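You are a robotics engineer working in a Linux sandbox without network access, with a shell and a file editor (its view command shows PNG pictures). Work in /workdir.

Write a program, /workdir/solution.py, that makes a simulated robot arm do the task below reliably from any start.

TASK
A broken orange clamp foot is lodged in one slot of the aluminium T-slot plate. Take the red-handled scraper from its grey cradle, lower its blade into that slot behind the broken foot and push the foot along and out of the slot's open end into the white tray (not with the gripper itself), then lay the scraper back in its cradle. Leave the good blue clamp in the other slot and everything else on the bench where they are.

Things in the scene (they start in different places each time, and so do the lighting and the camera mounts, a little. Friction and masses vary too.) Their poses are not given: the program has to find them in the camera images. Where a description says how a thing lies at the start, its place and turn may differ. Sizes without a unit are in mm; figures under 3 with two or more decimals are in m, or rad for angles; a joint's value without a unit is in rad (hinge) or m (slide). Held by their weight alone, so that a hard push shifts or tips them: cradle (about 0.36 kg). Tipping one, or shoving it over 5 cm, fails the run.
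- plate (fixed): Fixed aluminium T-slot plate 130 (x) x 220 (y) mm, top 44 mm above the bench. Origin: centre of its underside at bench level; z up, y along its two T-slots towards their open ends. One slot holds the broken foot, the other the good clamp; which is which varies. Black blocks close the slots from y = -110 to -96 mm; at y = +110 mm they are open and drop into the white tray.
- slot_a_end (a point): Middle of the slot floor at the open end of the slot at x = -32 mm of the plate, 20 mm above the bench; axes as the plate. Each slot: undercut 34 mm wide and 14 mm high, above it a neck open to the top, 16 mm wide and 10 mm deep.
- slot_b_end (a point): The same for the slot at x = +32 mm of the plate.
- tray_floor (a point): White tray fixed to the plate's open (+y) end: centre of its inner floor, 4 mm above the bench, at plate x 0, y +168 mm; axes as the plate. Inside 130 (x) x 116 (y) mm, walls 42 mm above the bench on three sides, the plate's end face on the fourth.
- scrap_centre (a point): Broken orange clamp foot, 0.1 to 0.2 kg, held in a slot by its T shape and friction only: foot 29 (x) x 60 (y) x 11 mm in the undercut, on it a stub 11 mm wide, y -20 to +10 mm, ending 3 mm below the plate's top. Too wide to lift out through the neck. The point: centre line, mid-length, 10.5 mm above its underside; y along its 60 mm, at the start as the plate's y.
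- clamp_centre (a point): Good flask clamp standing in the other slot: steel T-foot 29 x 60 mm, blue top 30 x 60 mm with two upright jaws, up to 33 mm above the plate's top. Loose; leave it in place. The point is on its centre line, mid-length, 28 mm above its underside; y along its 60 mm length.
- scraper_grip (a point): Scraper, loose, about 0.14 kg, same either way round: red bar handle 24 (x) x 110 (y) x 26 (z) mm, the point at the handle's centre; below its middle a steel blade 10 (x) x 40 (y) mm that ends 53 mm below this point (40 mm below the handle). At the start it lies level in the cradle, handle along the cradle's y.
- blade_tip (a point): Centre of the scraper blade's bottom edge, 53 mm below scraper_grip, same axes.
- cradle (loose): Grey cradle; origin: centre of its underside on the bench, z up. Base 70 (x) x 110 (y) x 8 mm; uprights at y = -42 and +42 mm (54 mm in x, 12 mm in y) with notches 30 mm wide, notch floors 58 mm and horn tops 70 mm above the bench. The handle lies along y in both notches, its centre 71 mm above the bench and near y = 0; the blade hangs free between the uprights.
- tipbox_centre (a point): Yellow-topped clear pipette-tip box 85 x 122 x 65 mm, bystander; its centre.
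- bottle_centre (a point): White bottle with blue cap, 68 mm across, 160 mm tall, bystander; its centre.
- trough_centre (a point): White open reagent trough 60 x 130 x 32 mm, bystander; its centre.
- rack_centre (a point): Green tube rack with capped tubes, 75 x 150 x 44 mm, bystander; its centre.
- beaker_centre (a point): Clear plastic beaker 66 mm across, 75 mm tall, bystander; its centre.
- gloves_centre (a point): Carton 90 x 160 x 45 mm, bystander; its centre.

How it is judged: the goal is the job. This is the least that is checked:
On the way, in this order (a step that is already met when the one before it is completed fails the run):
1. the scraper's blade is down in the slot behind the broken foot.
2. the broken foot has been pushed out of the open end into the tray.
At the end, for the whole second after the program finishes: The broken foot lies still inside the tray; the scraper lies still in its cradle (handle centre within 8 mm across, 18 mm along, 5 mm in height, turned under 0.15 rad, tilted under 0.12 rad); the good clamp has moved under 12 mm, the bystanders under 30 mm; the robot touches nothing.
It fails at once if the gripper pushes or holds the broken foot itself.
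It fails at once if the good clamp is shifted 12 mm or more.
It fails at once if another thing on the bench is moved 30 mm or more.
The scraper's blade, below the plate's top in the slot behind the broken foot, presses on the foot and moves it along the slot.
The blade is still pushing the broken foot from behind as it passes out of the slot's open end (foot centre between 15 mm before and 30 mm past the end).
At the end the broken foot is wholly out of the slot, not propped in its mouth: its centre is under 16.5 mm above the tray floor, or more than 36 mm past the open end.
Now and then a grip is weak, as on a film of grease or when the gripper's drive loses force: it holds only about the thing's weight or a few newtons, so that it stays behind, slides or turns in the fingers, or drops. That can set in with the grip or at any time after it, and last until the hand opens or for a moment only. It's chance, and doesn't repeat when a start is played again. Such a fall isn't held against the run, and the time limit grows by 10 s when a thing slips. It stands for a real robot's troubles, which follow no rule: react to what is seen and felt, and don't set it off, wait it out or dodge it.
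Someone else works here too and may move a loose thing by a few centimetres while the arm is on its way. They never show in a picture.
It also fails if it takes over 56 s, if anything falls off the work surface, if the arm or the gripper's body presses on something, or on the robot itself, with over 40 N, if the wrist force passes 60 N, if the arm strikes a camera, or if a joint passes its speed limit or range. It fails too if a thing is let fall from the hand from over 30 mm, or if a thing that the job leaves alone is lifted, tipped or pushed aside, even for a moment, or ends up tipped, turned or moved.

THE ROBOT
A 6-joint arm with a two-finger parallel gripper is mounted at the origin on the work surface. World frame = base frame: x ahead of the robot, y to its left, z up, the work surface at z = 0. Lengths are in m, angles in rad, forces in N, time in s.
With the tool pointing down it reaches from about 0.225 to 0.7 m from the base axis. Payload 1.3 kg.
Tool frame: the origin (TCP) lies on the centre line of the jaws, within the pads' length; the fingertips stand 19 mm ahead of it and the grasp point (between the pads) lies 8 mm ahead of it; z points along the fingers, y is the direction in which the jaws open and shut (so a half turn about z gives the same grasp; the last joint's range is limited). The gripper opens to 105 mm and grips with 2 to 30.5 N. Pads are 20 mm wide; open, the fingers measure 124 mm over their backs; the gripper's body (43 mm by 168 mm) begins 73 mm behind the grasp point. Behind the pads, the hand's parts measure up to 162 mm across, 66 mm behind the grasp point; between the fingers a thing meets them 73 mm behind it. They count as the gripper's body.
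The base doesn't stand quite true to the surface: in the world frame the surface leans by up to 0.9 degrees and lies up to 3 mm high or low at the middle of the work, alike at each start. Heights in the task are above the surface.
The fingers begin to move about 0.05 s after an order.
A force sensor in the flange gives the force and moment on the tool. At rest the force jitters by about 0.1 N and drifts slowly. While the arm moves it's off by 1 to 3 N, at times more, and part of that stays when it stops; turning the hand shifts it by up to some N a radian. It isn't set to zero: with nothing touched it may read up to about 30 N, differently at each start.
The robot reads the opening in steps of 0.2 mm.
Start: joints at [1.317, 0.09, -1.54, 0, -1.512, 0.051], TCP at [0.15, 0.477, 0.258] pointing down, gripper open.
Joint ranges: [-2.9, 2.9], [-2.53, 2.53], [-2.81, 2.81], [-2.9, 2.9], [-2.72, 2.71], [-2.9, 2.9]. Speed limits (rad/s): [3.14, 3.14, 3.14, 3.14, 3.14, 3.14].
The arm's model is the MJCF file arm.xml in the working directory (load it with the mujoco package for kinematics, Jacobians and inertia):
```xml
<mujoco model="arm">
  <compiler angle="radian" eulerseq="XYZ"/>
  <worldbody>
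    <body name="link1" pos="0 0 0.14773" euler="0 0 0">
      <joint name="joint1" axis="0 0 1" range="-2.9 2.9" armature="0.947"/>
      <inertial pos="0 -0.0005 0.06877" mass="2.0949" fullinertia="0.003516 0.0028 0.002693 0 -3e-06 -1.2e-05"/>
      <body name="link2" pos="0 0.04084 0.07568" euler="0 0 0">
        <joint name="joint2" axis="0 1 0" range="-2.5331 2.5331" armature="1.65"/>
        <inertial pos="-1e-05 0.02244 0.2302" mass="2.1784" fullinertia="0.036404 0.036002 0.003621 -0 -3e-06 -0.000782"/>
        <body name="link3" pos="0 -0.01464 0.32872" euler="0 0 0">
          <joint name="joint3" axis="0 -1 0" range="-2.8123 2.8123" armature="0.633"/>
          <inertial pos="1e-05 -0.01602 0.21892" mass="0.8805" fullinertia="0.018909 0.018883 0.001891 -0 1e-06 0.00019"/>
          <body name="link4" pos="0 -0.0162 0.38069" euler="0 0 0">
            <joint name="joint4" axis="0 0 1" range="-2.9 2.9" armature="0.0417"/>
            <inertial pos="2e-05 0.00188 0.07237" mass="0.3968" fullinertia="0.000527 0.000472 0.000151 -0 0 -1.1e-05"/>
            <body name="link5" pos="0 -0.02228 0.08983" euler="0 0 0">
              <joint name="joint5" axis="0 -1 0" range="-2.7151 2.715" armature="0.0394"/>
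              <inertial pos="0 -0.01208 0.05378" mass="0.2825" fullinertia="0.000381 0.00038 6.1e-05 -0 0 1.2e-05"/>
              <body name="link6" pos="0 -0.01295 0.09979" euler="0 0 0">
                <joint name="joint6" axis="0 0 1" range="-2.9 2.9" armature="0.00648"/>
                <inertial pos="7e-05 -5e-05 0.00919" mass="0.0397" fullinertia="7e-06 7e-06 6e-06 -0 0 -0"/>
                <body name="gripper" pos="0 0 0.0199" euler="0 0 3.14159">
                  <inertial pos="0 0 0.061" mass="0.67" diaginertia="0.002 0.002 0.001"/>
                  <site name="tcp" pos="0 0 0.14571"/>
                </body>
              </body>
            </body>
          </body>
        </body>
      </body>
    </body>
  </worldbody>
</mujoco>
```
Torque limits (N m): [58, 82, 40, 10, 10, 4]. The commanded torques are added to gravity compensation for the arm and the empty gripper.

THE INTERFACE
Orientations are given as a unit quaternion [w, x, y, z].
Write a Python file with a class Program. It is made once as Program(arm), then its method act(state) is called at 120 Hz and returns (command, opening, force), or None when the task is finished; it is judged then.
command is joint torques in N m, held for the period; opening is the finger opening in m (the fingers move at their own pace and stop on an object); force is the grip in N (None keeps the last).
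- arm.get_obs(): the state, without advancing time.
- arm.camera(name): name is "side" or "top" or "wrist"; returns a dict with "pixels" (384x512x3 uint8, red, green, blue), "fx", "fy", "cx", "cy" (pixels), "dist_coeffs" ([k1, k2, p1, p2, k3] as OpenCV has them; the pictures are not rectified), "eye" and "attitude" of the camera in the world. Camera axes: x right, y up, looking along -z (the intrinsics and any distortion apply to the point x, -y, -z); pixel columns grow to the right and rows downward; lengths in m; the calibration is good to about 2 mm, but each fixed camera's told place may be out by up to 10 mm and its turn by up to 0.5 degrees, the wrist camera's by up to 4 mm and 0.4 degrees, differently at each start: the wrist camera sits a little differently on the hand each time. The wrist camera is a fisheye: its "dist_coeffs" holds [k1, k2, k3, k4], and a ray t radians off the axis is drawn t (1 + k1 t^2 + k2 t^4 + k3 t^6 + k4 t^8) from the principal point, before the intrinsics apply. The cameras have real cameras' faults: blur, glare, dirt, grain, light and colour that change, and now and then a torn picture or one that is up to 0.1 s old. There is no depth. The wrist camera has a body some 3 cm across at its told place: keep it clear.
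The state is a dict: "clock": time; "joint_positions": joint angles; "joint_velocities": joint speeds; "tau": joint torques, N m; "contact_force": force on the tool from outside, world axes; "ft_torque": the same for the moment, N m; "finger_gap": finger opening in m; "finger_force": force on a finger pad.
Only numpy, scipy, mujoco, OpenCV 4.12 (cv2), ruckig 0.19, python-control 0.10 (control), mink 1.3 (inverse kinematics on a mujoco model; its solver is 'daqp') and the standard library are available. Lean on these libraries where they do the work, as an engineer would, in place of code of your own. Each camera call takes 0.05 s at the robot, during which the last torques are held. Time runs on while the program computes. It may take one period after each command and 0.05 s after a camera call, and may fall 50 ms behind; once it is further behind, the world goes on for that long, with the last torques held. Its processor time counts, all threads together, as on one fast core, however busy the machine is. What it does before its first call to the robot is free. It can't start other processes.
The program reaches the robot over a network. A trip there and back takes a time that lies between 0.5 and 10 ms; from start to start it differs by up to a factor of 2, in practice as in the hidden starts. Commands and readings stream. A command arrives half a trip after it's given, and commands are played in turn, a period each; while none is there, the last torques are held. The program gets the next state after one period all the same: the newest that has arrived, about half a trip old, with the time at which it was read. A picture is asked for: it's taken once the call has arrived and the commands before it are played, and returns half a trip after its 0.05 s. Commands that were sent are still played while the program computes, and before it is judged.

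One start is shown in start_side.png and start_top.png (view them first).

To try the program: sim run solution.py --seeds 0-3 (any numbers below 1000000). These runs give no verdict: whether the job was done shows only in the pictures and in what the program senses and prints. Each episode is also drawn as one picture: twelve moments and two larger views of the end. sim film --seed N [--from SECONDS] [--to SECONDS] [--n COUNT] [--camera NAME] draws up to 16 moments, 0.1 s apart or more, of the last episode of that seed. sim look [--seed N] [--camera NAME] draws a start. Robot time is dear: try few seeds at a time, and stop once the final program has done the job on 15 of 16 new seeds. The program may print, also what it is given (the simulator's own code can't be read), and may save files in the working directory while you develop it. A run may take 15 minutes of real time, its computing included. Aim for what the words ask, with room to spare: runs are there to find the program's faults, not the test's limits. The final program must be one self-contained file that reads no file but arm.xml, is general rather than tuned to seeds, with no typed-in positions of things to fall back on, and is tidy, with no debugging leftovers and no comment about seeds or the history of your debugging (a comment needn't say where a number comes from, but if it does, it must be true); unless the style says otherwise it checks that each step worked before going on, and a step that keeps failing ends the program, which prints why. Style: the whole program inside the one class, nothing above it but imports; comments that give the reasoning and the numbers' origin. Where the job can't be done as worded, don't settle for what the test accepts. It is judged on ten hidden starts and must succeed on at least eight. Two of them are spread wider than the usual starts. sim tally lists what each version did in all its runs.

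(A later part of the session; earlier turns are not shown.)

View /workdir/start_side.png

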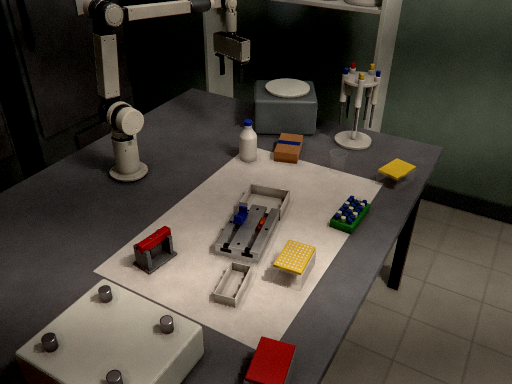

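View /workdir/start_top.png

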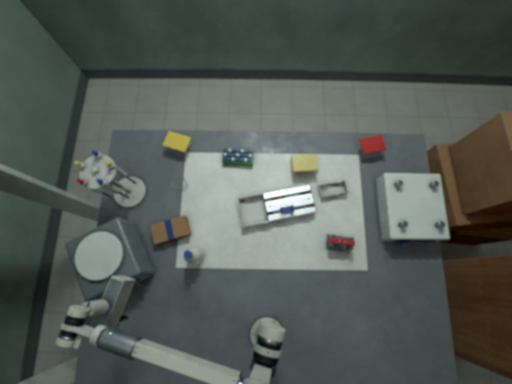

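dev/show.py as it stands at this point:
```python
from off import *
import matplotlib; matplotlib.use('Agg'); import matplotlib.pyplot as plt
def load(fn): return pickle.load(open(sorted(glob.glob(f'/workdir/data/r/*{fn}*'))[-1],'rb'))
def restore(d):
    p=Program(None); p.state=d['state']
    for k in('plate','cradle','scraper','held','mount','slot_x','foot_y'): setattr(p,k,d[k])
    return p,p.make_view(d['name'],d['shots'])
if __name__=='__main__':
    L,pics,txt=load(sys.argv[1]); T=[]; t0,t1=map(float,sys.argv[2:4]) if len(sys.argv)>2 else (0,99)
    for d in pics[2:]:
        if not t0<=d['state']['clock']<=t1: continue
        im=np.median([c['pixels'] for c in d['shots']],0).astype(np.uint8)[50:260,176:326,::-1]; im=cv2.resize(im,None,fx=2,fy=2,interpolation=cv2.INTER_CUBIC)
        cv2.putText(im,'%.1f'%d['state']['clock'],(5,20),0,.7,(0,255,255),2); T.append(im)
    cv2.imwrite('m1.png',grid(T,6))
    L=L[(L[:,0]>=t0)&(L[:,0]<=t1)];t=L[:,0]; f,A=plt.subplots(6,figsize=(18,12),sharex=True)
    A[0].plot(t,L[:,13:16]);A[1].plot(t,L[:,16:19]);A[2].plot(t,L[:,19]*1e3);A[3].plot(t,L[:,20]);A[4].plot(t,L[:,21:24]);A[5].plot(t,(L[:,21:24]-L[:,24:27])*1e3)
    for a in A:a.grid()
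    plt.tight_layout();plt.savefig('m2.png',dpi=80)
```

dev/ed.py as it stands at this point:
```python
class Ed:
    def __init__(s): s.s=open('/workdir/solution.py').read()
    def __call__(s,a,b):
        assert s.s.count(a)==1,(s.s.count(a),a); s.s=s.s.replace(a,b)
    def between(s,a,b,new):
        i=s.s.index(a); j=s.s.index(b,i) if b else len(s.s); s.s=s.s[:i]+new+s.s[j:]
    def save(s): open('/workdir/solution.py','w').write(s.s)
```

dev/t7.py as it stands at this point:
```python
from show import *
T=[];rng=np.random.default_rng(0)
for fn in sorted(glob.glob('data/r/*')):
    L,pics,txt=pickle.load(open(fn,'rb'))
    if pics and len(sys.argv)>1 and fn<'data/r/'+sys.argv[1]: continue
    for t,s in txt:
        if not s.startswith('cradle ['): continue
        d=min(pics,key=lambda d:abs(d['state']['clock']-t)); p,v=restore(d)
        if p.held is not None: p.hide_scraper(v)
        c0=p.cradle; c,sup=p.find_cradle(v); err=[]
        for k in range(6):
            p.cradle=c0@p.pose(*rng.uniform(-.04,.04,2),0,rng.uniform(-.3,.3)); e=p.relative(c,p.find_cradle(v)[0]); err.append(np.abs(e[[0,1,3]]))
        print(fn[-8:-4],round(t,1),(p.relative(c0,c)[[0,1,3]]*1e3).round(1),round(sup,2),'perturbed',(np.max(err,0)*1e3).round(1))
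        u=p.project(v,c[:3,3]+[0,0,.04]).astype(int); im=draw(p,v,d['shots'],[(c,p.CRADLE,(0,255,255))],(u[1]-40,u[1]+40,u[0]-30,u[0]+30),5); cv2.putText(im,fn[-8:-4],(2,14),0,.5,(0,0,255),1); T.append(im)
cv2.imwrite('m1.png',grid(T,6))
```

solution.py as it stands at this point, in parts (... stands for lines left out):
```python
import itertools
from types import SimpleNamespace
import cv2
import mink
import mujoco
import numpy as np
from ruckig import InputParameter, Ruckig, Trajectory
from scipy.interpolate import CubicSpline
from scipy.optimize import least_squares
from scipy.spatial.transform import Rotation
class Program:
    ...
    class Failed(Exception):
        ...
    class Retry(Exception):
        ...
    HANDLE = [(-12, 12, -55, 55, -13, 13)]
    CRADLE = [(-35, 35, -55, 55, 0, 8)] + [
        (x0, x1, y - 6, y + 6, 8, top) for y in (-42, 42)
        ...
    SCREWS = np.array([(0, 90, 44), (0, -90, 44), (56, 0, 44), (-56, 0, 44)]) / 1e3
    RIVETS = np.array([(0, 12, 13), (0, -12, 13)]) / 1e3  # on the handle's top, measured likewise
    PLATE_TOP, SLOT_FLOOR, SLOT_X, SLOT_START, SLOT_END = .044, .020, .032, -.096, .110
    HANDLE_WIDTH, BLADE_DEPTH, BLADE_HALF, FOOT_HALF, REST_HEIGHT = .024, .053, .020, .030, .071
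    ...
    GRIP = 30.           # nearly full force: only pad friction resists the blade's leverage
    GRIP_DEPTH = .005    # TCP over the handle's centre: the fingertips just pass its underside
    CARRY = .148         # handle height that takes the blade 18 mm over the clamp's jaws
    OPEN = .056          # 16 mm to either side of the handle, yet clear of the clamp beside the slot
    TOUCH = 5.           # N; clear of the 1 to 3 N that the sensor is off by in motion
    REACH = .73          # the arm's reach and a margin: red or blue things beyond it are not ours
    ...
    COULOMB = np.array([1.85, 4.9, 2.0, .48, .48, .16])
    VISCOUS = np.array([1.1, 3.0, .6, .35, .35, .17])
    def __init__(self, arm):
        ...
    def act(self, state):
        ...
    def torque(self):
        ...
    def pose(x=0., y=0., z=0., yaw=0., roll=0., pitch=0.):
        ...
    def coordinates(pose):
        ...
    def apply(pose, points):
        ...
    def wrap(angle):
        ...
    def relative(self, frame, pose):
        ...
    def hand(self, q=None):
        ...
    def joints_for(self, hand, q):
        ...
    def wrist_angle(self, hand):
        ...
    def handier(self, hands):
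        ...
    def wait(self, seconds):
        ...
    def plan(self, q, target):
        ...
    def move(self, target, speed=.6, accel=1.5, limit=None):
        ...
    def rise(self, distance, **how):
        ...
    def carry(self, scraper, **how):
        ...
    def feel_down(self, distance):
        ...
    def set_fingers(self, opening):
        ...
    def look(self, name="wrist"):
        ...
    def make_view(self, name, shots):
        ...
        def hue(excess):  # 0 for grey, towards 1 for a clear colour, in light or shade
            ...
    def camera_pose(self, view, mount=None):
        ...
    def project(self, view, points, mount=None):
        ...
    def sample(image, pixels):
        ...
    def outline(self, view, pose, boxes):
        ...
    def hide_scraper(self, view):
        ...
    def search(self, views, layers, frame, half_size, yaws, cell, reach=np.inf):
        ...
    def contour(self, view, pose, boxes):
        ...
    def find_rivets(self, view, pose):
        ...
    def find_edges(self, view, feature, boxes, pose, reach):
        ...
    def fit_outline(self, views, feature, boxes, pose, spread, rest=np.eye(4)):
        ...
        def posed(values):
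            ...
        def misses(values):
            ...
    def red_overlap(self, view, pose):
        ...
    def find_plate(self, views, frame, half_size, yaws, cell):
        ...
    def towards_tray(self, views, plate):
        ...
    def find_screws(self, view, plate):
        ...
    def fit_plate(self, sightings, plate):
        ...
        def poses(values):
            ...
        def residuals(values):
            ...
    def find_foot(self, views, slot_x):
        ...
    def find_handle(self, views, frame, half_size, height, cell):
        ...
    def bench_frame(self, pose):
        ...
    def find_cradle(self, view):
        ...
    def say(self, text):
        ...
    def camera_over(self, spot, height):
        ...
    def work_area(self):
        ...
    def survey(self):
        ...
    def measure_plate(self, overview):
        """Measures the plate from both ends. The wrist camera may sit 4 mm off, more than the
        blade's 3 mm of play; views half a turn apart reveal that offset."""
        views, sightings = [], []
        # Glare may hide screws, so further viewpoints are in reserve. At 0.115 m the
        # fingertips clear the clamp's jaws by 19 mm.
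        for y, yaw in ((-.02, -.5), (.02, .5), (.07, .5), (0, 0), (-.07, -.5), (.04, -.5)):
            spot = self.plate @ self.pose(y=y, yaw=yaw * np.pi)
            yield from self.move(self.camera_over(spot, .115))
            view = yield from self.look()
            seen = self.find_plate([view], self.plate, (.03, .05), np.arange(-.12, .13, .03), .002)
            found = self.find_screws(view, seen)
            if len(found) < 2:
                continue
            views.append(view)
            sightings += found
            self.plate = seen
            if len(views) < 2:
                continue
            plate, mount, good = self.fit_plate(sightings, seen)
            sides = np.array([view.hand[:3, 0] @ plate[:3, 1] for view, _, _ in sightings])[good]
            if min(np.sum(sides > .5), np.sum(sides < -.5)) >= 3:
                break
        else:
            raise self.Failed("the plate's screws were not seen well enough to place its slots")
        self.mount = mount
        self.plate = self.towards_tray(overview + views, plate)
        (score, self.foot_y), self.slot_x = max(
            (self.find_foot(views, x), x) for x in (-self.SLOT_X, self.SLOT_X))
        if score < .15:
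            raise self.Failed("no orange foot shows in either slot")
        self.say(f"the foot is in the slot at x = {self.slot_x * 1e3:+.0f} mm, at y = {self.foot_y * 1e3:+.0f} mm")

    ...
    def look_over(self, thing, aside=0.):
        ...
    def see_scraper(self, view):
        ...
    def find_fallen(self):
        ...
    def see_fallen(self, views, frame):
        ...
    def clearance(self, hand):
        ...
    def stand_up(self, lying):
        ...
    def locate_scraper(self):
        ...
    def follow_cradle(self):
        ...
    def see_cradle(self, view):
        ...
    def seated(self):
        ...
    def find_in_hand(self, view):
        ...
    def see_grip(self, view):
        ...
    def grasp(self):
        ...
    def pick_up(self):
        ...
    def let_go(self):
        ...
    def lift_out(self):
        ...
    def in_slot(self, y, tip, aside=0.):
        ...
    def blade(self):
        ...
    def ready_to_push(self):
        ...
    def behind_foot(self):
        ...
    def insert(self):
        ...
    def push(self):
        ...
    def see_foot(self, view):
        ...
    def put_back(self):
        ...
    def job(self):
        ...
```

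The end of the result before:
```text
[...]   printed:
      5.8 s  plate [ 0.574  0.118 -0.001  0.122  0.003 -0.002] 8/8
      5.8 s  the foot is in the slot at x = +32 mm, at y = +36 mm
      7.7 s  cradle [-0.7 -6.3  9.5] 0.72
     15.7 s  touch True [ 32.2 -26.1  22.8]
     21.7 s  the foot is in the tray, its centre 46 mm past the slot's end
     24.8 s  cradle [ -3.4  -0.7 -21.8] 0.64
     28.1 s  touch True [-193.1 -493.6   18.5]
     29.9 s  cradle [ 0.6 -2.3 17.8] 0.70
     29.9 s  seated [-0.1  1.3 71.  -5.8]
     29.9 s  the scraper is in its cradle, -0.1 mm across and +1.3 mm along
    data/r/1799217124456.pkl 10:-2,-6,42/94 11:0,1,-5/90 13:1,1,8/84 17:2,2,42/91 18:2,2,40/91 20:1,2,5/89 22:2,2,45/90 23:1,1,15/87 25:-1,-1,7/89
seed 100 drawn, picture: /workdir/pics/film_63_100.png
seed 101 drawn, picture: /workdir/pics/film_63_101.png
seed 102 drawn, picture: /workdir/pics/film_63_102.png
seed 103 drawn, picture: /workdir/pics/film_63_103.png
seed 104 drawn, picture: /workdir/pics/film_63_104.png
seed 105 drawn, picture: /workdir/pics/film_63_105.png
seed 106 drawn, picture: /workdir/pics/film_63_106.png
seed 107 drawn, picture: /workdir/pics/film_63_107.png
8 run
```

```bash
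cd /workdir; python dev/show.py 123824 0 10; cp m1.png m3.png; sed -i 's/for k in range(6)/for k in range(1)/' dev/t7.py; sed -i "s/c,sup=p.find_cradle(v); err/c,sup=p.find_cradle(v); err/" dev/t7.py; python dev/t7.py 1799217080000 >/dev/null
```

View /workdir/m1.png

View /workdir/m3.png

```text
Traceback (most recent call last):
  File "/workdir/dev/t7.py", line 10, in <module>
    c0=p.cradle; c,sup=p.find_cradle(v); err=[]
                       ~~~~~~~~~~~~~^^^
  File "/workdir/solution.py", line 575, in find_cradle
    starts = [self.search([view], layers, self.cradle, (.06, .06), np.arange(-.4, .41, .1), .003)[1]
              ~~~~~~~~~~~^^^^^^^^^^^^^^^^^^^^^^^^^^^^^^^^^^^^^^^^^^^^^^^^^^^^^^^^^^^^^^^^^^^^^^^^
  File "/workdir/solution.py", line 369, in search
    points = self.apply(frame, np.dstack([x, y, np.full_like(x, height / 1e3)]))
  File "/workdir/solution.py", line 136, in apply
    return points @ pose[:3, :3].T + pose[:3, 3]
                    ~~~~^^^^^^^^
TypeError: 'NoneType' object is not subscriptable
```

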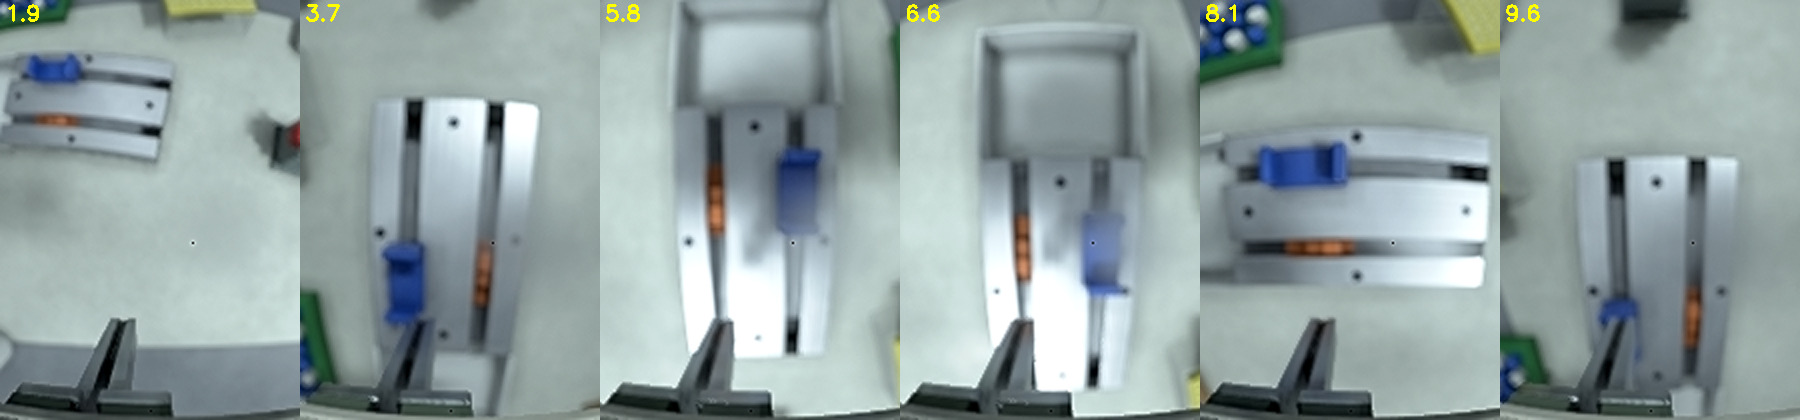

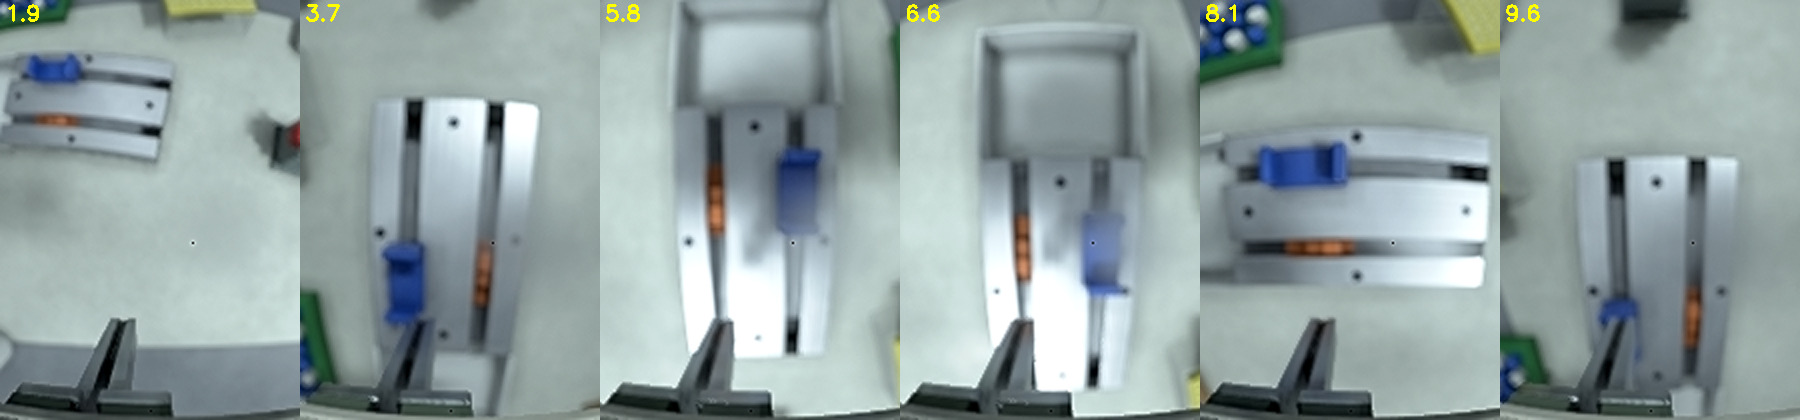

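```bash
cd /workdir; sed -i "s/        if p.held is not None: p.hide_scraper(v)/        if p.cradle is None: p.see_scraper(v); p.cradle=p.bench_frame(p.scraper)\n        if p.held is not None: p.hide_scraper(v)/" dev/t7.py; python dev/t7.py 1799217080000 >/dev/null
```

View /workdir/m1.png

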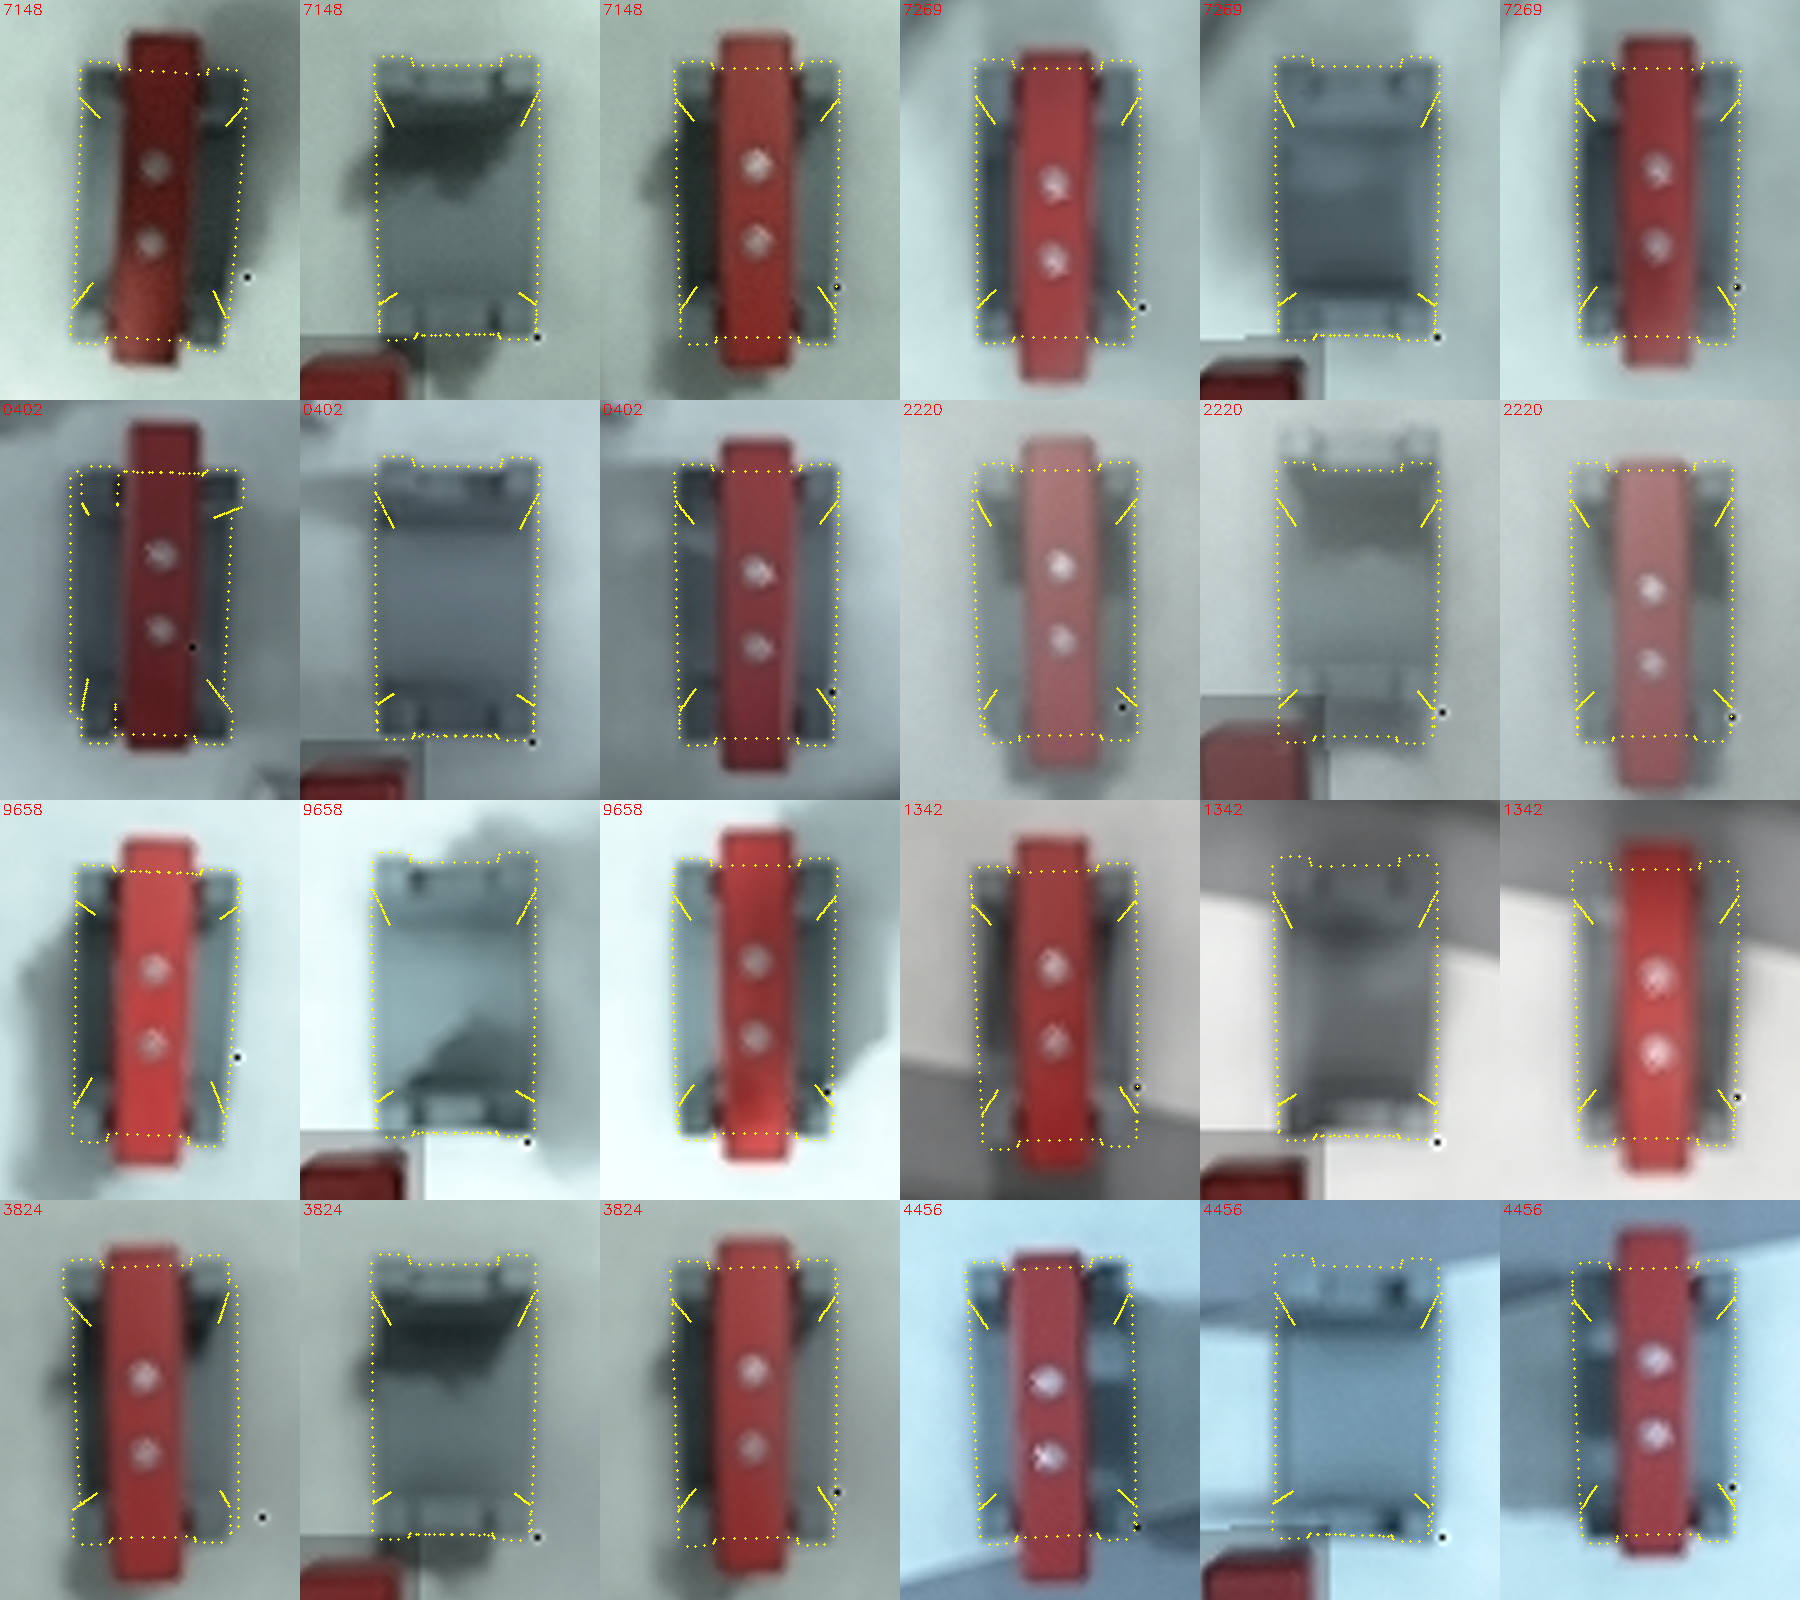

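```bash
cd /workdir; python - <<'E'
import sys,re; sys.path.insert(0,'dev')
from ed import Ed
R=Ed()
R("if min(np.sum(sides > .5), np.sum(sides < -.5)) >= 3:","if len(sides) >= 6 and min(np.sum(sides > .5), np.sum(sides < -.5)) >= 2:")
R("((-.02, -.5), (.02, .5), (.07, .5), (0, 0), (-.07, -.5), (.04, -.5))","((-.02, -.5), (.02, .5), (-.04, .5), (0, 0), (-.07, -.5), (.04, -.5))")
R("# Glare may hide screws,","# Glare or dirt may hide screws,")
R.save()
E
sed -n '1,/def search/p' solution.py; awk 'length>110{print FILENAME": "NR": "length}' solution.py
```

```bash
cd /workdir; sed -n '/def find_cradle/,/def locate_scraper/p' solution.py
```

```text
import itertools
from types import SimpleNamespace

import cv2
import mink
import mujoco
import numpy as np
from ruckig import InputParameter, Ruckig, Trajectory
from scipy.interpolate import CubicSpline
from scipy.optimize import least_squares
from scipy.spatial.transform import Rotation


class Program:
    """Pushes the broken foot out of its T-slot with the scraper.

    The job is one generator, job(), that act() advances by a step per period.
    Poses are 4x4 matrices in metres. Shapes are in mm, as the task gives them.
    The hand's frame is the tool frame turned half a turn about x, so that its z
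    points up like that of everything else; its x points to the wrist camera's side.
    """

    class Failed(Exception):
        """The job cannot go on."""

    class Retry(Exception):
        """The grip is lost or in doubt: let go, find the scraper and take it anew."""

    # ---- Shapes: boxes as (x0, x1, y0, y1, z0, z1) in mm, from the task's description.
    HANDLE = [(-12, 12, -55, 55, -13, 13)]
    CRADLE = [(-35, 35, -55, 55, 0, 8)] + [
        (x0, x1, y - 6, y + 6, 8, top) for y in (-42, 42)
        for x0, x1, top in ((-27, -15, 70), (-15, 15, 58), (15, 27, 70))]
    # The plate's four black screw heads, measured in wrist pictures. Unlike the slots'
    # edges they do not shift with the light on the slots' walls.
    SCREWS = np.array([(0, 90, 44), (0, -90, 44), (56, 0, 44), (-56, 0, 44)]) / 1e3
    RIVETS = np.array([(0, 12, 13), (0, -12, 13)]) / 1e3  # on the handle's top, measured likewise
    PLATE_TOP, SLOT_FLOOR, SLOT_X, SLOT_START, SLOT_END = .044, .020, .032, -.096, .110
    HANDLE_WIDTH, BLADE_DEPTH, BLADE_HALF, FOOT_HALF, REST_HEIGHT = .024, .053, .020, .030, .071

    # ---- Choices.
    GRIP = 30.           # nearly full force: only pad friction resists the blade's leverage
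    GRIP_DEPTH = .005    # TCP over the handle's centre: the fingertips just pass its underside
    CARRY = .148         # handle height that takes the blade 18 mm over the clamp's jaws
    OPEN = .056          # 16 mm to either side of the handle, yet clear of the clamp beside the slot
    TOUCH = 5.           # N; clear of the 1 to 3 N that the sensor is off by in motion
    REACH = .73          # the arm's reach and a margin: red or blue things beyond it are not ours

    # Coulomb and viscous joint friction, read from torque against speed in free moves.
    # Joint 4 hardly turns with the tool down, so it has joint 5's figures.
    COULOMB = np.array([1.85, 4.9, 2.0, .48, .48, .16])
    VISCOUS = np.array([1.1, 3.0, .6, .35, .35, .17])

    def __init__(self, arm):
        self.arm = arm
        self.model = mujoco.MjModel.from_xml_path("arm.xml")
        self.model.opt.gravity[:] = 0  # the robot compensates gravity itself
        self.data = mujoco.MjData(self.model)
        self.ik_state = mink.Configuration(self.model)
        self.ik_task = mink.FrameTask("tcp", "site", position_cost=1., orientation_cost=.3)
        # The solver's first call is slow, and time is still free here.
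        self.joints_for(self.pose(.4, 0, .2), np.array([0, 0, -1.6, 0, -1.5, 0]))
        cv2.setNumThreads(1)

        self.state = self.force = self.q_ref = None
        self.v_ref, self.a_ref, self.integral = np.zeros((3, 6))
        self.resting = True
        self.opening = 0.       # shut, the fingers hide least of the plate and overhang nothing
        self.mount = np.eye(4)  # correction to the wrist camera's told pose
        self.plate = self.cradle = self.scraper = None
        self.held = None        # the scraper's pose in the hand, while it is held
        self.slot_x = self.foot_y = None
        self.gripped = None     # that pose as the camera saw it when the fingers closed
        self.slipped = self.pushing = self.foot_out = False
        self.lens = None        # the wrist camera's place in the hand
        self.steps = self.job()

    # ------------------------------------------------------------------ control

    def act(self, state):
        self.state = state
        force = np.asarray(state["contact_force"])
        if self.q_ref is None:
            self.q_ref, self.force = np.array(state["joint_positions"]), force
        self.force = self.force + .4 * (force - self.force)
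        try:
            next(self.steps)
        except StopIteration:
            return None
        except self.Failed as why:
            print(f"Giving up at {state['clock']:.1f} s: {why}")
            return None
        return self.torque(), self.opening, self.GRIP

    def torque(self):
        """Computed torque with friction feed-forward."""
        q, v = np.asarray(self.state["joint_positions"]), np.asarray(self.state["joint_velocities"])
        self.data.qpos[:], self.data.qvel[:] = q, self.v_ref
        mujoco.mj_forward(self.model, self.data)
        inertia = np.zeros((6, 6))
        for row, unit in zip(inertia, np.eye(6)):
            mujoco.mj_mulM(self.model, self.data, row, unit)
        bandwidth = 22.  # rad/s; leaves phase margin for up to 10 ms of network and a period
        if self.resting:
            # Torques are held during pictures and long sums. Near-zero ones are safe to
            # hold, for joint friction alone carries the scraper.
            self.integral[:] = 0
            return -bandwidth * inertia @ v
        error = self.q_ref - q
        # The light wrist joints need stiffness beyond their inertia's share to beat friction.
        spring = (bandwidth ** 2 * inertia + np.diag([0, 0, 0, 8, 8, 5])) @ error
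        self.integral = np.clip(self.integral + spring * 5 / 120, -self.COULOMB, self.COULOMB)
        # 85 % of the friction, since too much would make the joints hunt. At a standstill
        # it acts towards the target, in full from 1 to 8 mrad of error.
        direction = np.clip(self.v_ref / .01 + error / [.001, .001, .001, .003, .003, .008], -1, 1)
        friction = .85 * self.COULOMB * direction + self.VISCOUS * self.v_ref
        return (inertia @ (self.a_ref + 1.6 * bandwidth * (self.v_ref - v)) + spring
                + self.integral + friction + self.data.qfrc_bias)

    # ----------------------------------------------------------------- geometry

    @staticmethod
    def pose(x=0., y=0., z=0., yaw=0., roll=0., pitch=0.):
        matrix = np.eye(4)
        matrix[:3, :3] = Rotation.from_euler("ZXY", [yaw, roll, pitch]).as_matrix()
        matrix[:3, 3] = x, y, z
        return matrix

    @staticmethod
    def coordinates(pose):
        """The inverse of pose()."""
        return np.r_[pose[:3, 3], Rotation.from_matrix(pose[:3, :3]).as_euler("ZXY")]

    @staticmethod
    def apply(pose, points):
        return points @ pose[:3, :3].T + pose[:3, 3]

    @staticmethod
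    def wrap(angle):
        return (angle + np.pi) % (2 * np.pi) - np.pi

    def relative(self, frame, pose):
        """Coordinates of a pose in a frame, for things that are the same either way round."""
        c = self.coordinates(np.linalg.solve(frame, pose))
        if abs(c[3]) > np.pi / 2:
            c = self.coordinates(np.linalg.solve(frame, pose) @ self.pose(yaw=np.pi))
        return c

    def hand(self, q=None):
        """The hand's pose, by default the measured one."""
        self.data.qpos[:] = self.state["joint_positions"] if q is None else q
        mujoco.mj_kinematics(self.model, self.data)
        matrix = np.eye(4)
        matrix[:3, :3] = self.data.site_xmat[0].reshape(3, 3) * [1, -1, -1]
        matrix[:3, 3] = self.data.site_xpos[0]
        return matrix

    def joints_for(self, hand, q):
        """Inverse kinematics from nearby joint angles."""
        self.ik_task.set_target(mink.SE3.from_matrix(hand * [1, -1, -1, 1]))
        self.ik_state.update(q)
        for _ in range(3):
            step = mink.solve_ik(self.ik_state, [self.ik_task], 1., "daqp", damping=1e-8, limits=[])
            self.ik_state.integrate_inplace(step, 1.)
        return self.ik_state.q.copy()

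    def wrist_angle(self, hand):
        """Joint 6 with the tool down: the hand's bearing from the base less its yaw."""
        x, y, _, yaw = self.coordinates(hand)[:4]
        return self.wrap(np.arctan2(y, x) - yaw)

    def handier(self, hands):
        """Of equivalent hand poses, the one in joint 6's range that needs the least turn."""
        return min(hands, key=lambda hand: abs(self.wrist_angle(hand) - self.q_ref[5])
                   + 10 * (abs(self.wrist_angle(hand)) > 2.55))

    # ------------------------------------------------------------------- motion

    def wait(self, seconds):
        end = self.state["clock"] + seconds
        while self.state["clock"] < end:
            yield

    def plan(self, q, target):
        """Joint angles at even steps of a straight line to a hand pose; None if out of range."""
        start, end = self.coordinates(self.hand(q)), self.coordinates(target)
        for c in (start, end):  # unwind the yaw so that joint 6 stays within half a turn
            bearing = np.arctan2(c[1], c[0])
            c[3] = bearing - self.wrap(bearing - c[3])
        knots = [q]
        for c in np.linspace(start, end, 9)[1:]:
            knots.append(self.joints_for(self.pose(*c), knots[-1]))
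        if (np.all(np.abs(knots) < self.model.jnt_range[:, 1] - .03)
                and np.abs(np.diff(knots, axis=0)).max() < .9
                and np.abs(self.hand(knots[-1]) - target).max() < .002):
            return knots
        return None

    def move(self, target, speed=.6, accel=1.5, limit=None):
        """Moves the hand along a straight line. With a force limit, meant for slow moves, it
        stops once the force has changed by that much, and returns whether it did."""
        knots = self.plan(self.q_ref, target)
        if knots is None:
            raise self.Failed(f"the hand cannot reach {self.coordinates(target).round(3)}")
        shares = np.linspace(0, 1, len(knots))
        path = CubicSpline(shares, knots)

        # Time the path so that no joint passes 2.4 rad/s, three quarters of its limit.
        length = np.linalg.norm((target - self.hand(self.q_ref))[:3, 3]) + 1e-6
        sweep = np.abs(path(shares, 1)).max() + 1e-6
        request, timing = InputParameter(1), Trajectory(1)
        request.current_position, request.target_position = [0.], [1.]
        request.max_velocity = [min(speed / length, 2.4 / sweep)]
        request.max_acceleration = [min(accel / length, 7. / sweep)]
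        request.max_jerk = [8 * request.max_acceleration[0]]
        Ruckig(1).calculate(request, timing)

        yield  # a fresh clock, after whatever was computed before this move
        self.resting = False
        began, tare, touched = self.state["clock"], self.force, False
        while not touched and self.state["clock"] - began < timing.duration:
            (s,), (v,), (a,) = timing.at_time(self.state["clock"] - began)
            self.q_ref, self.v_ref = path(s), path(s, 1) * v
            self.a_ref = path(s, 1) * a + path(s, 2) * v * v
            yield
            touched = limit is not None and np.linalg.norm(self.force - tare) > limit
        self.q_ref = np.array(self.state["joint_positions"]) if touched else knots[-1]
        self.v_ref, self.a_ref = np.zeros((2, 6))
        return touched

    def rise(self, distance, **how):
        return (yield from self.move(self.pose(z=distance) @ self.hand(self.q_ref), **how))

    def carry(self, scraper, **how):
        """Moves the held scraper to a pose."""
        return (yield from self.move(scraper @ np.linalg.inv(self.held), **how))

    def feel_down(self, distance):
        """Lowers the hand until something is touched, which is expected in the last 25 mm;
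        returns whether it was."""
        yield from self.wait(.15)  # let the force settle, as it is zeroed at the start
        if distance > .045:
            if (yield from self.rise(.025 - distance, speed=.06, accel=.4, limit=1.5 * self.TOUCH)):
                return True
            distance = .025
        return (yield from self.rise(-distance, speed=.025, accel=.3, limit=self.TOUCH))

    def set_fingers(self, opening):
        """Returns once the fingers have stopped, on a thing or at the opening."""
        self.opening = opening
        yield from self.wait(.15)
        for _ in range(20):
            gap = self.state["finger_gap"]
            yield from self.wait(.07)
            if abs(self.state["finger_gap"] - gap) < .0003:
                return

    # ----------------------------------------------------------------- pictures

    def look(self, name="wrist"):
        """Stops the arm and returns a view: a camera's calibration and colour features."""
        if not self.resting:
            yield from self.wait(.15)  # a picture may be 0.1 s old
            self.resting = True
            yield from self.wait(.015)
        shots = [self.arm.camera(name) for _ in range(3)]
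        return self.make_view(name, shots)

    def make_view(self, name, shots):
        shot = shots[-1]
        told = np.eye(4)
        told[:3, :3] = Rotation.from_quat(shot["attitude"], scalar_first=True).as_matrix() * [1, -1, -1]
        told[:3, 3] = shot["eye"]
        view = SimpleNamespace(
            told=told, wrist=name == "wrist", lens=np.asarray(shot["dist_coeffs"]),
            focal=np.array([shot["fx"], shot["fy"]]), centre=np.array([shot["cx"], shot["cy"]]),
            hand=self.hand(), clear=np.ones(shot["pixels"].shape[:2], np.float32))
        if view.wrist:
            # The hand's body and fingers, with a margin, hide part of the picture.
            half = self.state["finger_gap"] * 500
            view.clear -= self.outline(view, view.hand, [
                (-22, 22, -84, 84, 62, 100), (-12, 12, half - 1, half + 13, -21, 62),
                (-12, 12, -half - 13, 1 - half, -21, 62)])

        # The bench is grey or white, so its median colour sets exposure and white balance.
        # The median of three shots then drops a torn one and some of the grain.
        bench = np.stack(np.meshgrid(np.linspace(.3, .65, 15), np.linspace(-.35, .35, 29), [0.]), -1)
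        column, row = np.clip(self.project(view, bench.reshape(-1, 3)), 0, [511, 383]).astype(int).T
        a, b, c = [s["pixels"] / np.median(s["pixels"][row, column] + 1., 0).astype(np.float32)
                   for s in shots]
        image = np.maximum(np.minimum(a, b), np.minimum(np.maximum(a, b), c))
        red, green, blue = cv2.split(cv2.GaussianBlur(image, (0, 0), .7))
        view.grey = (red + green + blue) / 3
        # The handle's green equals its blue; the orange foot's exceeds it by a third or more
        # of its red excess, which is how the two are told apart.
        redness = np.maximum(red - green - 3 * np.maximum(green - blue - .02, 0), 0)
        view.paint = redness / (red + .15)  # much the same in the hand's shadow as outside it

        def hue(excess):  # 0 for grey, towards 1 for a clear colour, in light or shade
            return np.tanh(np.maximum(excess, 0) / (view.grey + .25) / .3)
        view.red = hue(redness)
        view.warm = hue(red - blue)  # glare turns the orange foot pink, but it stays warm
        view.blue = hue(blue - np.maximum(red, green))
        # Closing fills dark things under 11 pixels wide: the slots and the screw heads.
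        around = cv2.morphologyEx(view.grey, cv2.MORPH_CLOSE, np.ones((11, 11), np.uint8)) + .02
        view.groove = 1 - view.grey / around
        ring = cv2.circle(np.zeros((9, 9), np.uint8), (4, 4), 4, 1)
        view.spot = np.maximum(cv2.erode(view.grey, ring) - view.grey, 0) / around
        view.edge = np.tanh(6 * cv2.morphologyEx(view.grey, cv2.MORPH_GRADIENT, np.ones((3, 3))) / around)
        view.shade = -np.log(view.grey + .1)
        return view

    def camera_pose(self, view, mount=None):
        return view.told @ (self.mount if mount is None else mount) if view.wrist else view.told

    def project(self, view, points, mount=None):
        """Pixels of world points. cv2's own projections also work out Jacobians, which
        makes them too slow for whole maps."""
        camera, k = self.camera_pose(view, mount), view.lens
        ray = (points - camera[:3, 3]) @ camera[:3, :3]
        if view.wrist:
            off_axis = np.hypot(ray[..., :1], ray[..., 1:2]) + 1e-9
            t = np.arctan2(off_axis, ray[..., 2:])
            flat = ray[..., :2] / off_axis * t * np.polyval([*k[::-1], 1], t * t)
        else:
            flat = ray[..., :2] / ray[..., 2:]
            r2 = np.sum(flat ** 2, -1, keepdims=True)
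            flat = (flat * (np.polyval([k[4], k[1], k[0], 1], r2) + 2 * (flat @ k[[3, 2]])[..., None])
                    + r2 * k[[3, 2]])
        return flat * view.focal + view.centre

    @staticmethod
    def sample(image, pixels):
        pixels = np.atleast_2d(pixels).astype(np.float32)
        values = cv2.remap(image, pixels if pixels.ndim == 3 else pixels[None], None, cv2.INTER_LINEAR)
        return values.reshape(pixels.shape[:-1])

    def outline(self, view, pose, boxes):
        """The pixels that boxes cover. They are drawn in slices, as the fisheye bends edges."""
        mask = np.zeros(view.clear.shape, np.uint8)
        for box in np.reshape(boxes, (-1, 3, 2)) / 1e3:
            long = np.ptp(box, axis=1).argmax()
            for span in itertools.pairwise(np.linspace(*box[long], 7)):
                corners = itertools.product(*(span if i == long else box[i] for i in range(3)))
                pixels = self.project(view, self.apply(pose, np.array(list(corners))))
                cv2.fillConvexPoly(mask, cv2.convexHull((pixels * 16).astype(np.int32)), 1, shift=4)
        return mask

    def hide_scraper(self, view):
        """Marks what the held scraper hides, with 3 mm to spare."""
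        view.clear *= 1 - self.outline(view, view.hand @ self.held,
                                       [(-15, 15, -58, 58, -15, 15), (-7, 7, -22, 22, -55, -13)])

    # -------------------------------------------------------------- recognition

    def search(self, views, layers, frame, half_size, yaws, cell, reach=np.inf):
solution.py: 515: 114
solution.py: 646: 115
solution.py: 691: 116
solution.py: 718: 111
solution.py: 745: 114
solution.py: 956: 122
solution.py: 959: 113
solution.py: 971: 114
solution.py: 981: 115
solution.py: 992: 113
solution.py: 1030: 112
```

```text
    def find_cradle(self, view):
        """The cradle near its last known place, and the share of its outline that was seen."""
        spread = [.02, .02, 0, .2, 0, 0]
        ends = (-42, 42)
        dark = [("shade", 8, [(0, 0, 70, 110, 3), (0, 0, 86, 126, -3)]),
                ("shade", 70, [(0, y, w, l, k) for y in ends for w, l, k in ((54, 12, .5), (66, 24, -.5))])]
        # Off the mat it is no darker than the bench, and only its edges tell.
        lines = [("edge", 8, [(x, 0, 5, 90, 1) for x in (-34, 34)] + [(0, 0, 50, 50, -1)]),
                 ("edge", 64, [(0, 1.1 * y, 54, 6, .5) for y in ends])]
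        starts = [self.search([view], layers, self.cradle, (.06, .06), np.arange(-.4, .41, .1), .003)[1]
                  for layers in (dark, lines)]
        fits = [self.fit_outline([view], "shade", self.CRADLE, start, spread)
                for start in (self.cradle, *starts)]
        # Another place must be clearly better than the last known one.
        cradle, support = fits[np.argmax([support for _, support in fits] + np.array([.05, 0, 0]))]
        # A shadow can pass for an upright's outer edge, so try its 12 mm thickness either way.
        fits = [self.fit_outline([view], "shade", self.CRADLE, cradle @ self.pose(y=y), spread)
                for y in (-.012, .012)]
        return max([(cradle, support), *fits], key=lambda fit: fit[1])

    # --------------------------------------------------------------------- steps

    def say(self, text):
        print(f"{self.state['clock']:5.1f} s  {text}")

    def camera_over(self, spot, height):
        """The hand pose, with the spot's yaw, that puts the wrist camera straight over it."""
        x, y, _, yaw = self.coordinates(spot)[:4]
        return self.pose(x, y, height, yaw) @ self.pose(*-self.lens[:2])

    def work_area(self):
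        """Centre and half size of the bench that the arm can reach ahead of it."""
        return self.pose(x=.46), (.26, .56)

    def survey(self):
        """Finds plate and scraper roughly, with all three cameras so that glare in one is no loss."""
        views = []
        for name in ("top", "side"):
            views.append((yield from self.look(name)))
        # From the middle of the arm's reach, well above the 160 mm bottle, the fisheye sees it all.
        yield from self.move(self.pose(.42, 0, .23))
        views.append((yield from self.look()))
        self.lens = np.linalg.solve(views[-1].hand, views[-1].told)[:3, 3]
        area = self.work_area()
        plate = self.find_plate(views, *area, np.arange(0, np.pi, .07), .005)
        self.plate = self.towards_tray(views, plate)
        self.scraper = self.find_handle(views, *area, self.REST_HEIGHT + .007, .005)[1]
        return views

    def measure_plate(self, overview):
        """Measures the plate from both ends. The wrist camera may sit 4 mm off, more than the
        blade's 3 mm of play; views half a turn apart reveal that offset."""
        views, sightings = [], []
        # Glare or dirt may hide screws, so further viewpoints are in reserve. At 0.115 m the
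        # fingertips clear the clamp's jaws by 19 mm.
        for y, yaw in ((-.02, -.5), (.02, .5), (-.04, .5), (0, 0), (-.07, -.5), (.04, -.5)):
            spot = self.plate @ self.pose(y=y, yaw=yaw * np.pi)
            yield from self.move(self.camera_over(spot, .115))
            view = yield from self.look()
            seen = self.find_plate([view], self.plate, (.03, .05), np.arange(-.12, .13, .03), .002)
            found = self.find_screws(view, seen)
            if len(found) < 2:
                continue
            views.append(view)
            sightings += found
            self.plate = seen
            if len(views) < 2:
                continue
            plate, mount, good = self.fit_plate(sightings, seen)
            sides = np.array([view.hand[:3, 0] @ plate[:3, 1] for view, _, _ in sightings])[good]
            if len(sides) >= 6 and min(np.sum(sides > .5), np.sum(sides < -.5)) >= 2:
                break
        else:
            raise self.Failed("the plate's screws were not seen well enough to place its slots")
        self.mount = mount
        self.plate = self.towards_tray(overview + views, plate)
        (score, self.foot_y), self.slot_x = max(
            (self.find_foot(views, x), x) for x in (-self.SLOT_X, self.SLOT_X))
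        if score < .15:
            raise self.Failed("no orange foot shows in either slot")
        self.say(f"the foot is in the slot at x = {self.slot_x * 1e3:+.0f} mm, at y = {self.foot_y * 1e3:+.0f} mm")

    # ------------------------------------------------------- finding the scraper

    def look_over(self, thing, aside=0.):
        """Puts the wrist camera over the scraper or the cradle, the hand in line with it."""
        spot = self.bench_frame(thing) @ self.pose(x=aside)
        yield from self.move(self.handier([self.camera_over(spot @ self.pose(yaw=yaw), .15)
                                           for yaw in (-np.pi / 2, np.pi / 2)]))
        return (yield from self.look())

    def see_scraper(self, view):
        """Updates the loose scraper's place and heading; its height and tilt are kept."""
        frame = self.bench_frame(self.scraper)
        rest = np.linalg.solve(frame, self.scraper)
        guess = self.bench_frame(self.find_handle([view], frame, (.09, .09), rest[2, 3] + .01, .003)[1])
        # With one end hidden by the hand the search slides along, so the last pose competes.
        fits = [self.fit_outline([view], "paint", self.HANDLE, start, [.01, .01, 0, .1, 0, 0], rest)[0]
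                for start in (frame, frame @ self.pose(*self.relative(frame, guess)))]
        overlaps = [self.red_overlap(view, fit) for fit in fits]
        if max(overlaps) < .6:  # a true fit reaches 0.7 to 0.95
            self.scraper = None
            raise self.Retry("the scraper is not where it was")
        self.scraper = fits[np.argmax(overlaps)]

    def find_fallen(self):
        """Finds the scraper wherever it fell. Returns its pose and whether its top is up."""
        yield from self.move(self.pose(*self.hand()[:2, 3], .19, self.coordinates(self.hand())[3]))
        views = []
        for name in ("wrist", "top", "side"):
            views.append((yield from self.look(name)))
        guess = self.find_handle(views, *self.work_area(), .045, .005)[1]
        # Its height is unknown now, so it takes two views, 90 mm apart.
        views = []
        for aside in (-.045, .045):
            views.append((yield from self.look_over(guess, aside)))
        return self.see_fallen(views, self.bench_frame(guess))

    def see_fallen(self, views, frame):
        guess = max((self.find_handle(views, frame, (.08, .08), height, .003)
                     for height in np.arange(.015, .11, .015)), key=lambda found: found[0])[1]
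        # It may be level, or nose down on one end and a corner of the blade: 0.85 rad, with
        # its centre 50 mm up. The search then catches the nearer, higher half of the handle.
        starts = [guess @ self.pose(z=-.006)] + [
            self.bench_frame(guess) @ self.pose(y=y, z=z, roll=roll)
            for roll in (-.85, .85) for y in (-.015, 0, .015) for z in {.05, max(.05, round(guess[2, 3], 2) - .02)}]
        fits = []
        for start in starts:
            pose = self.fit_outline(views, "paint", self.HANDLE, start, [.01, .01, .015, .1, .2, 0])[0]
            fits.append((np.mean([self.red_overlap(view, pose) for view in views]), pose))
            if fits[-1][0] > .85:
                break
        overlap, pose = max(fits, key=lambda fit: fit[0])
        # The handle is all but square. Rivets show its top; otherwise the blade sticks out
        # on the side where its outline shows.
        rivets = sum(len(self.find_rivets(view, pose)) for view in views)
        outline = [("edge", -3, [(36, -20, 30, 6, 1), (36, 20, 30, 6, 1), (52, 0, 8, 36, 1)])]
        ways = [pose, pose @ self.pose(yaw=np.pi)]
        scores = [self.search(views, outline, way, (.004, .002), [0], .002)[0] for way in ways]
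        if overlap < .6:
            raise self.Retry("the fallen scraper was not recognised")
        if rivets >= 3 or abs(pose[2, 1]) > np.sin(.7):
            return self.pose(*self.coordinates(pose)[:5]), True
        if abs(pose[2, 1]) > np.sin(.3):
            raise self.Failed("the scraper fell on its side against something, where it cannot be taken")
        return ways[np.argmax(scores)] @ self.pose(pitch=-np.pi / 2), False

    def clearance(self, hand):
        """How far the hand's body and camera stay from the plate, with all on it, and the cradle."""
        parts = [*itertools.product((-.022, .022), np.linspace(-.084, .084, 7), (.06, .1)), self.lens]
        gaps = []
        for frame, low, high in ((self.plate, (-.07, -.11, -1), (.07, .23, self.PLATE_TOP)),
                                 (self.plate @ self.pose(x=-self.slot_x), (-.015, -.05, -1), (.015, .1, .077)),
                                 (self.cradle, (-.035, -.055, -1), (.035, .055, .07))):
            points = self.apply(np.linalg.solve(frame, hand), np.array(parts))
            gap = np.linalg.norm(points - np.clip(points, low, high), axis=1)
            gaps += [gap[:-1].min(), gap[-1] - .02]  # the camera's body is 3 cm across
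        return min(gaps)

    def stand_up(self, lying):
        """Takes the scraper, lying on its side, by its blade and stands it in the cradle.

        The hand leans 40 degrees over the handle to take it, and so 50 degrees the other way
        once the scraper is upright. Either way its body stays clear of the bench.
        """
        self.see_cradle((yield from self.look_over(self.cradle)))
        # The fingertips, 19 mm ahead of the TCP, grip 8 mm from the blade's tip.
        grip = self.pose(z=-.045, pitch=np.pi / 2 - .7) @ self.pose(z=.019)
        options = []
        for turn, way in itertools.product((0, np.pi), repeat=2):
            hold = grip @ self.pose(yaw=turn)
            take, lay = lying @ hold, self.cradle @ self.pose(z=self.REST_HEIGHT, yaw=way) @ hold
            above = [self.pose(z=.15 - hand[2, 3]) @ hand for hand in (take, lay)]
            knots = [self.q_ref]
            for hand in (above[0], take, above[0], above[1], lay):
                knots = knots and self.plan(knots[-1], hand)
            if knots:
                # With room enough, prefer leaning towards the base, away from the bench's clutter.
                room = min(self.clearance(take), self.clearance(lay), .015)
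                options.append((room - .001 * lay[:2, 2] @ lay[:2, 3] + .001 * lay[2, 0], room, take, lay, above))
        if not options or max(options, key=lambda option: option[0])[1] < .004:
            raise self.Failed("the fallen scraper lies where the hand cannot take it")
        _, _, take, lay, above = max(options, key=lambda option: option[0])

        self.opening = .06
        yield from self.move(above[0])
        yield from self.move(self.pose(z=.03) @ take, speed=.12, accel=.6, limit=2 * self.TOUCH)
        yield from self.feel_down(.044)
        yield from self.rise(.0015)
        yield from self.set_fingers(0.)
        if not .036 < self.state["finger_gap"] < .044:
            raise self.Retry("the fingers missed the fallen scraper's blade")
        yield from self.move(above[0], speed=.25, accel=.8)
        yield from self.move(above[1], accel=1.)
        if self.state["finger_gap"] < .036:
            raise self.Retry("the scraper fell again")
        yield from self.move(self.pose(z=.025) @ lay, speed=.12, accel=.6, limit=2 * self.TOUCH)
        yield from self.feel_down(.033)
        yield from self.set_fingers(.047)  # no wider: the uprights are 72 mm apart
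        yield from self.move(self.hand(self.q_ref) @ self.pose(z=.06), speed=.15, accel=.8)
        yield from self.rise(.15 - self.hand()[2, 3])
        self.scraper = self.cradle @ self.pose(z=self.REST_HEIGHT)

    def locate_scraper(self):
```

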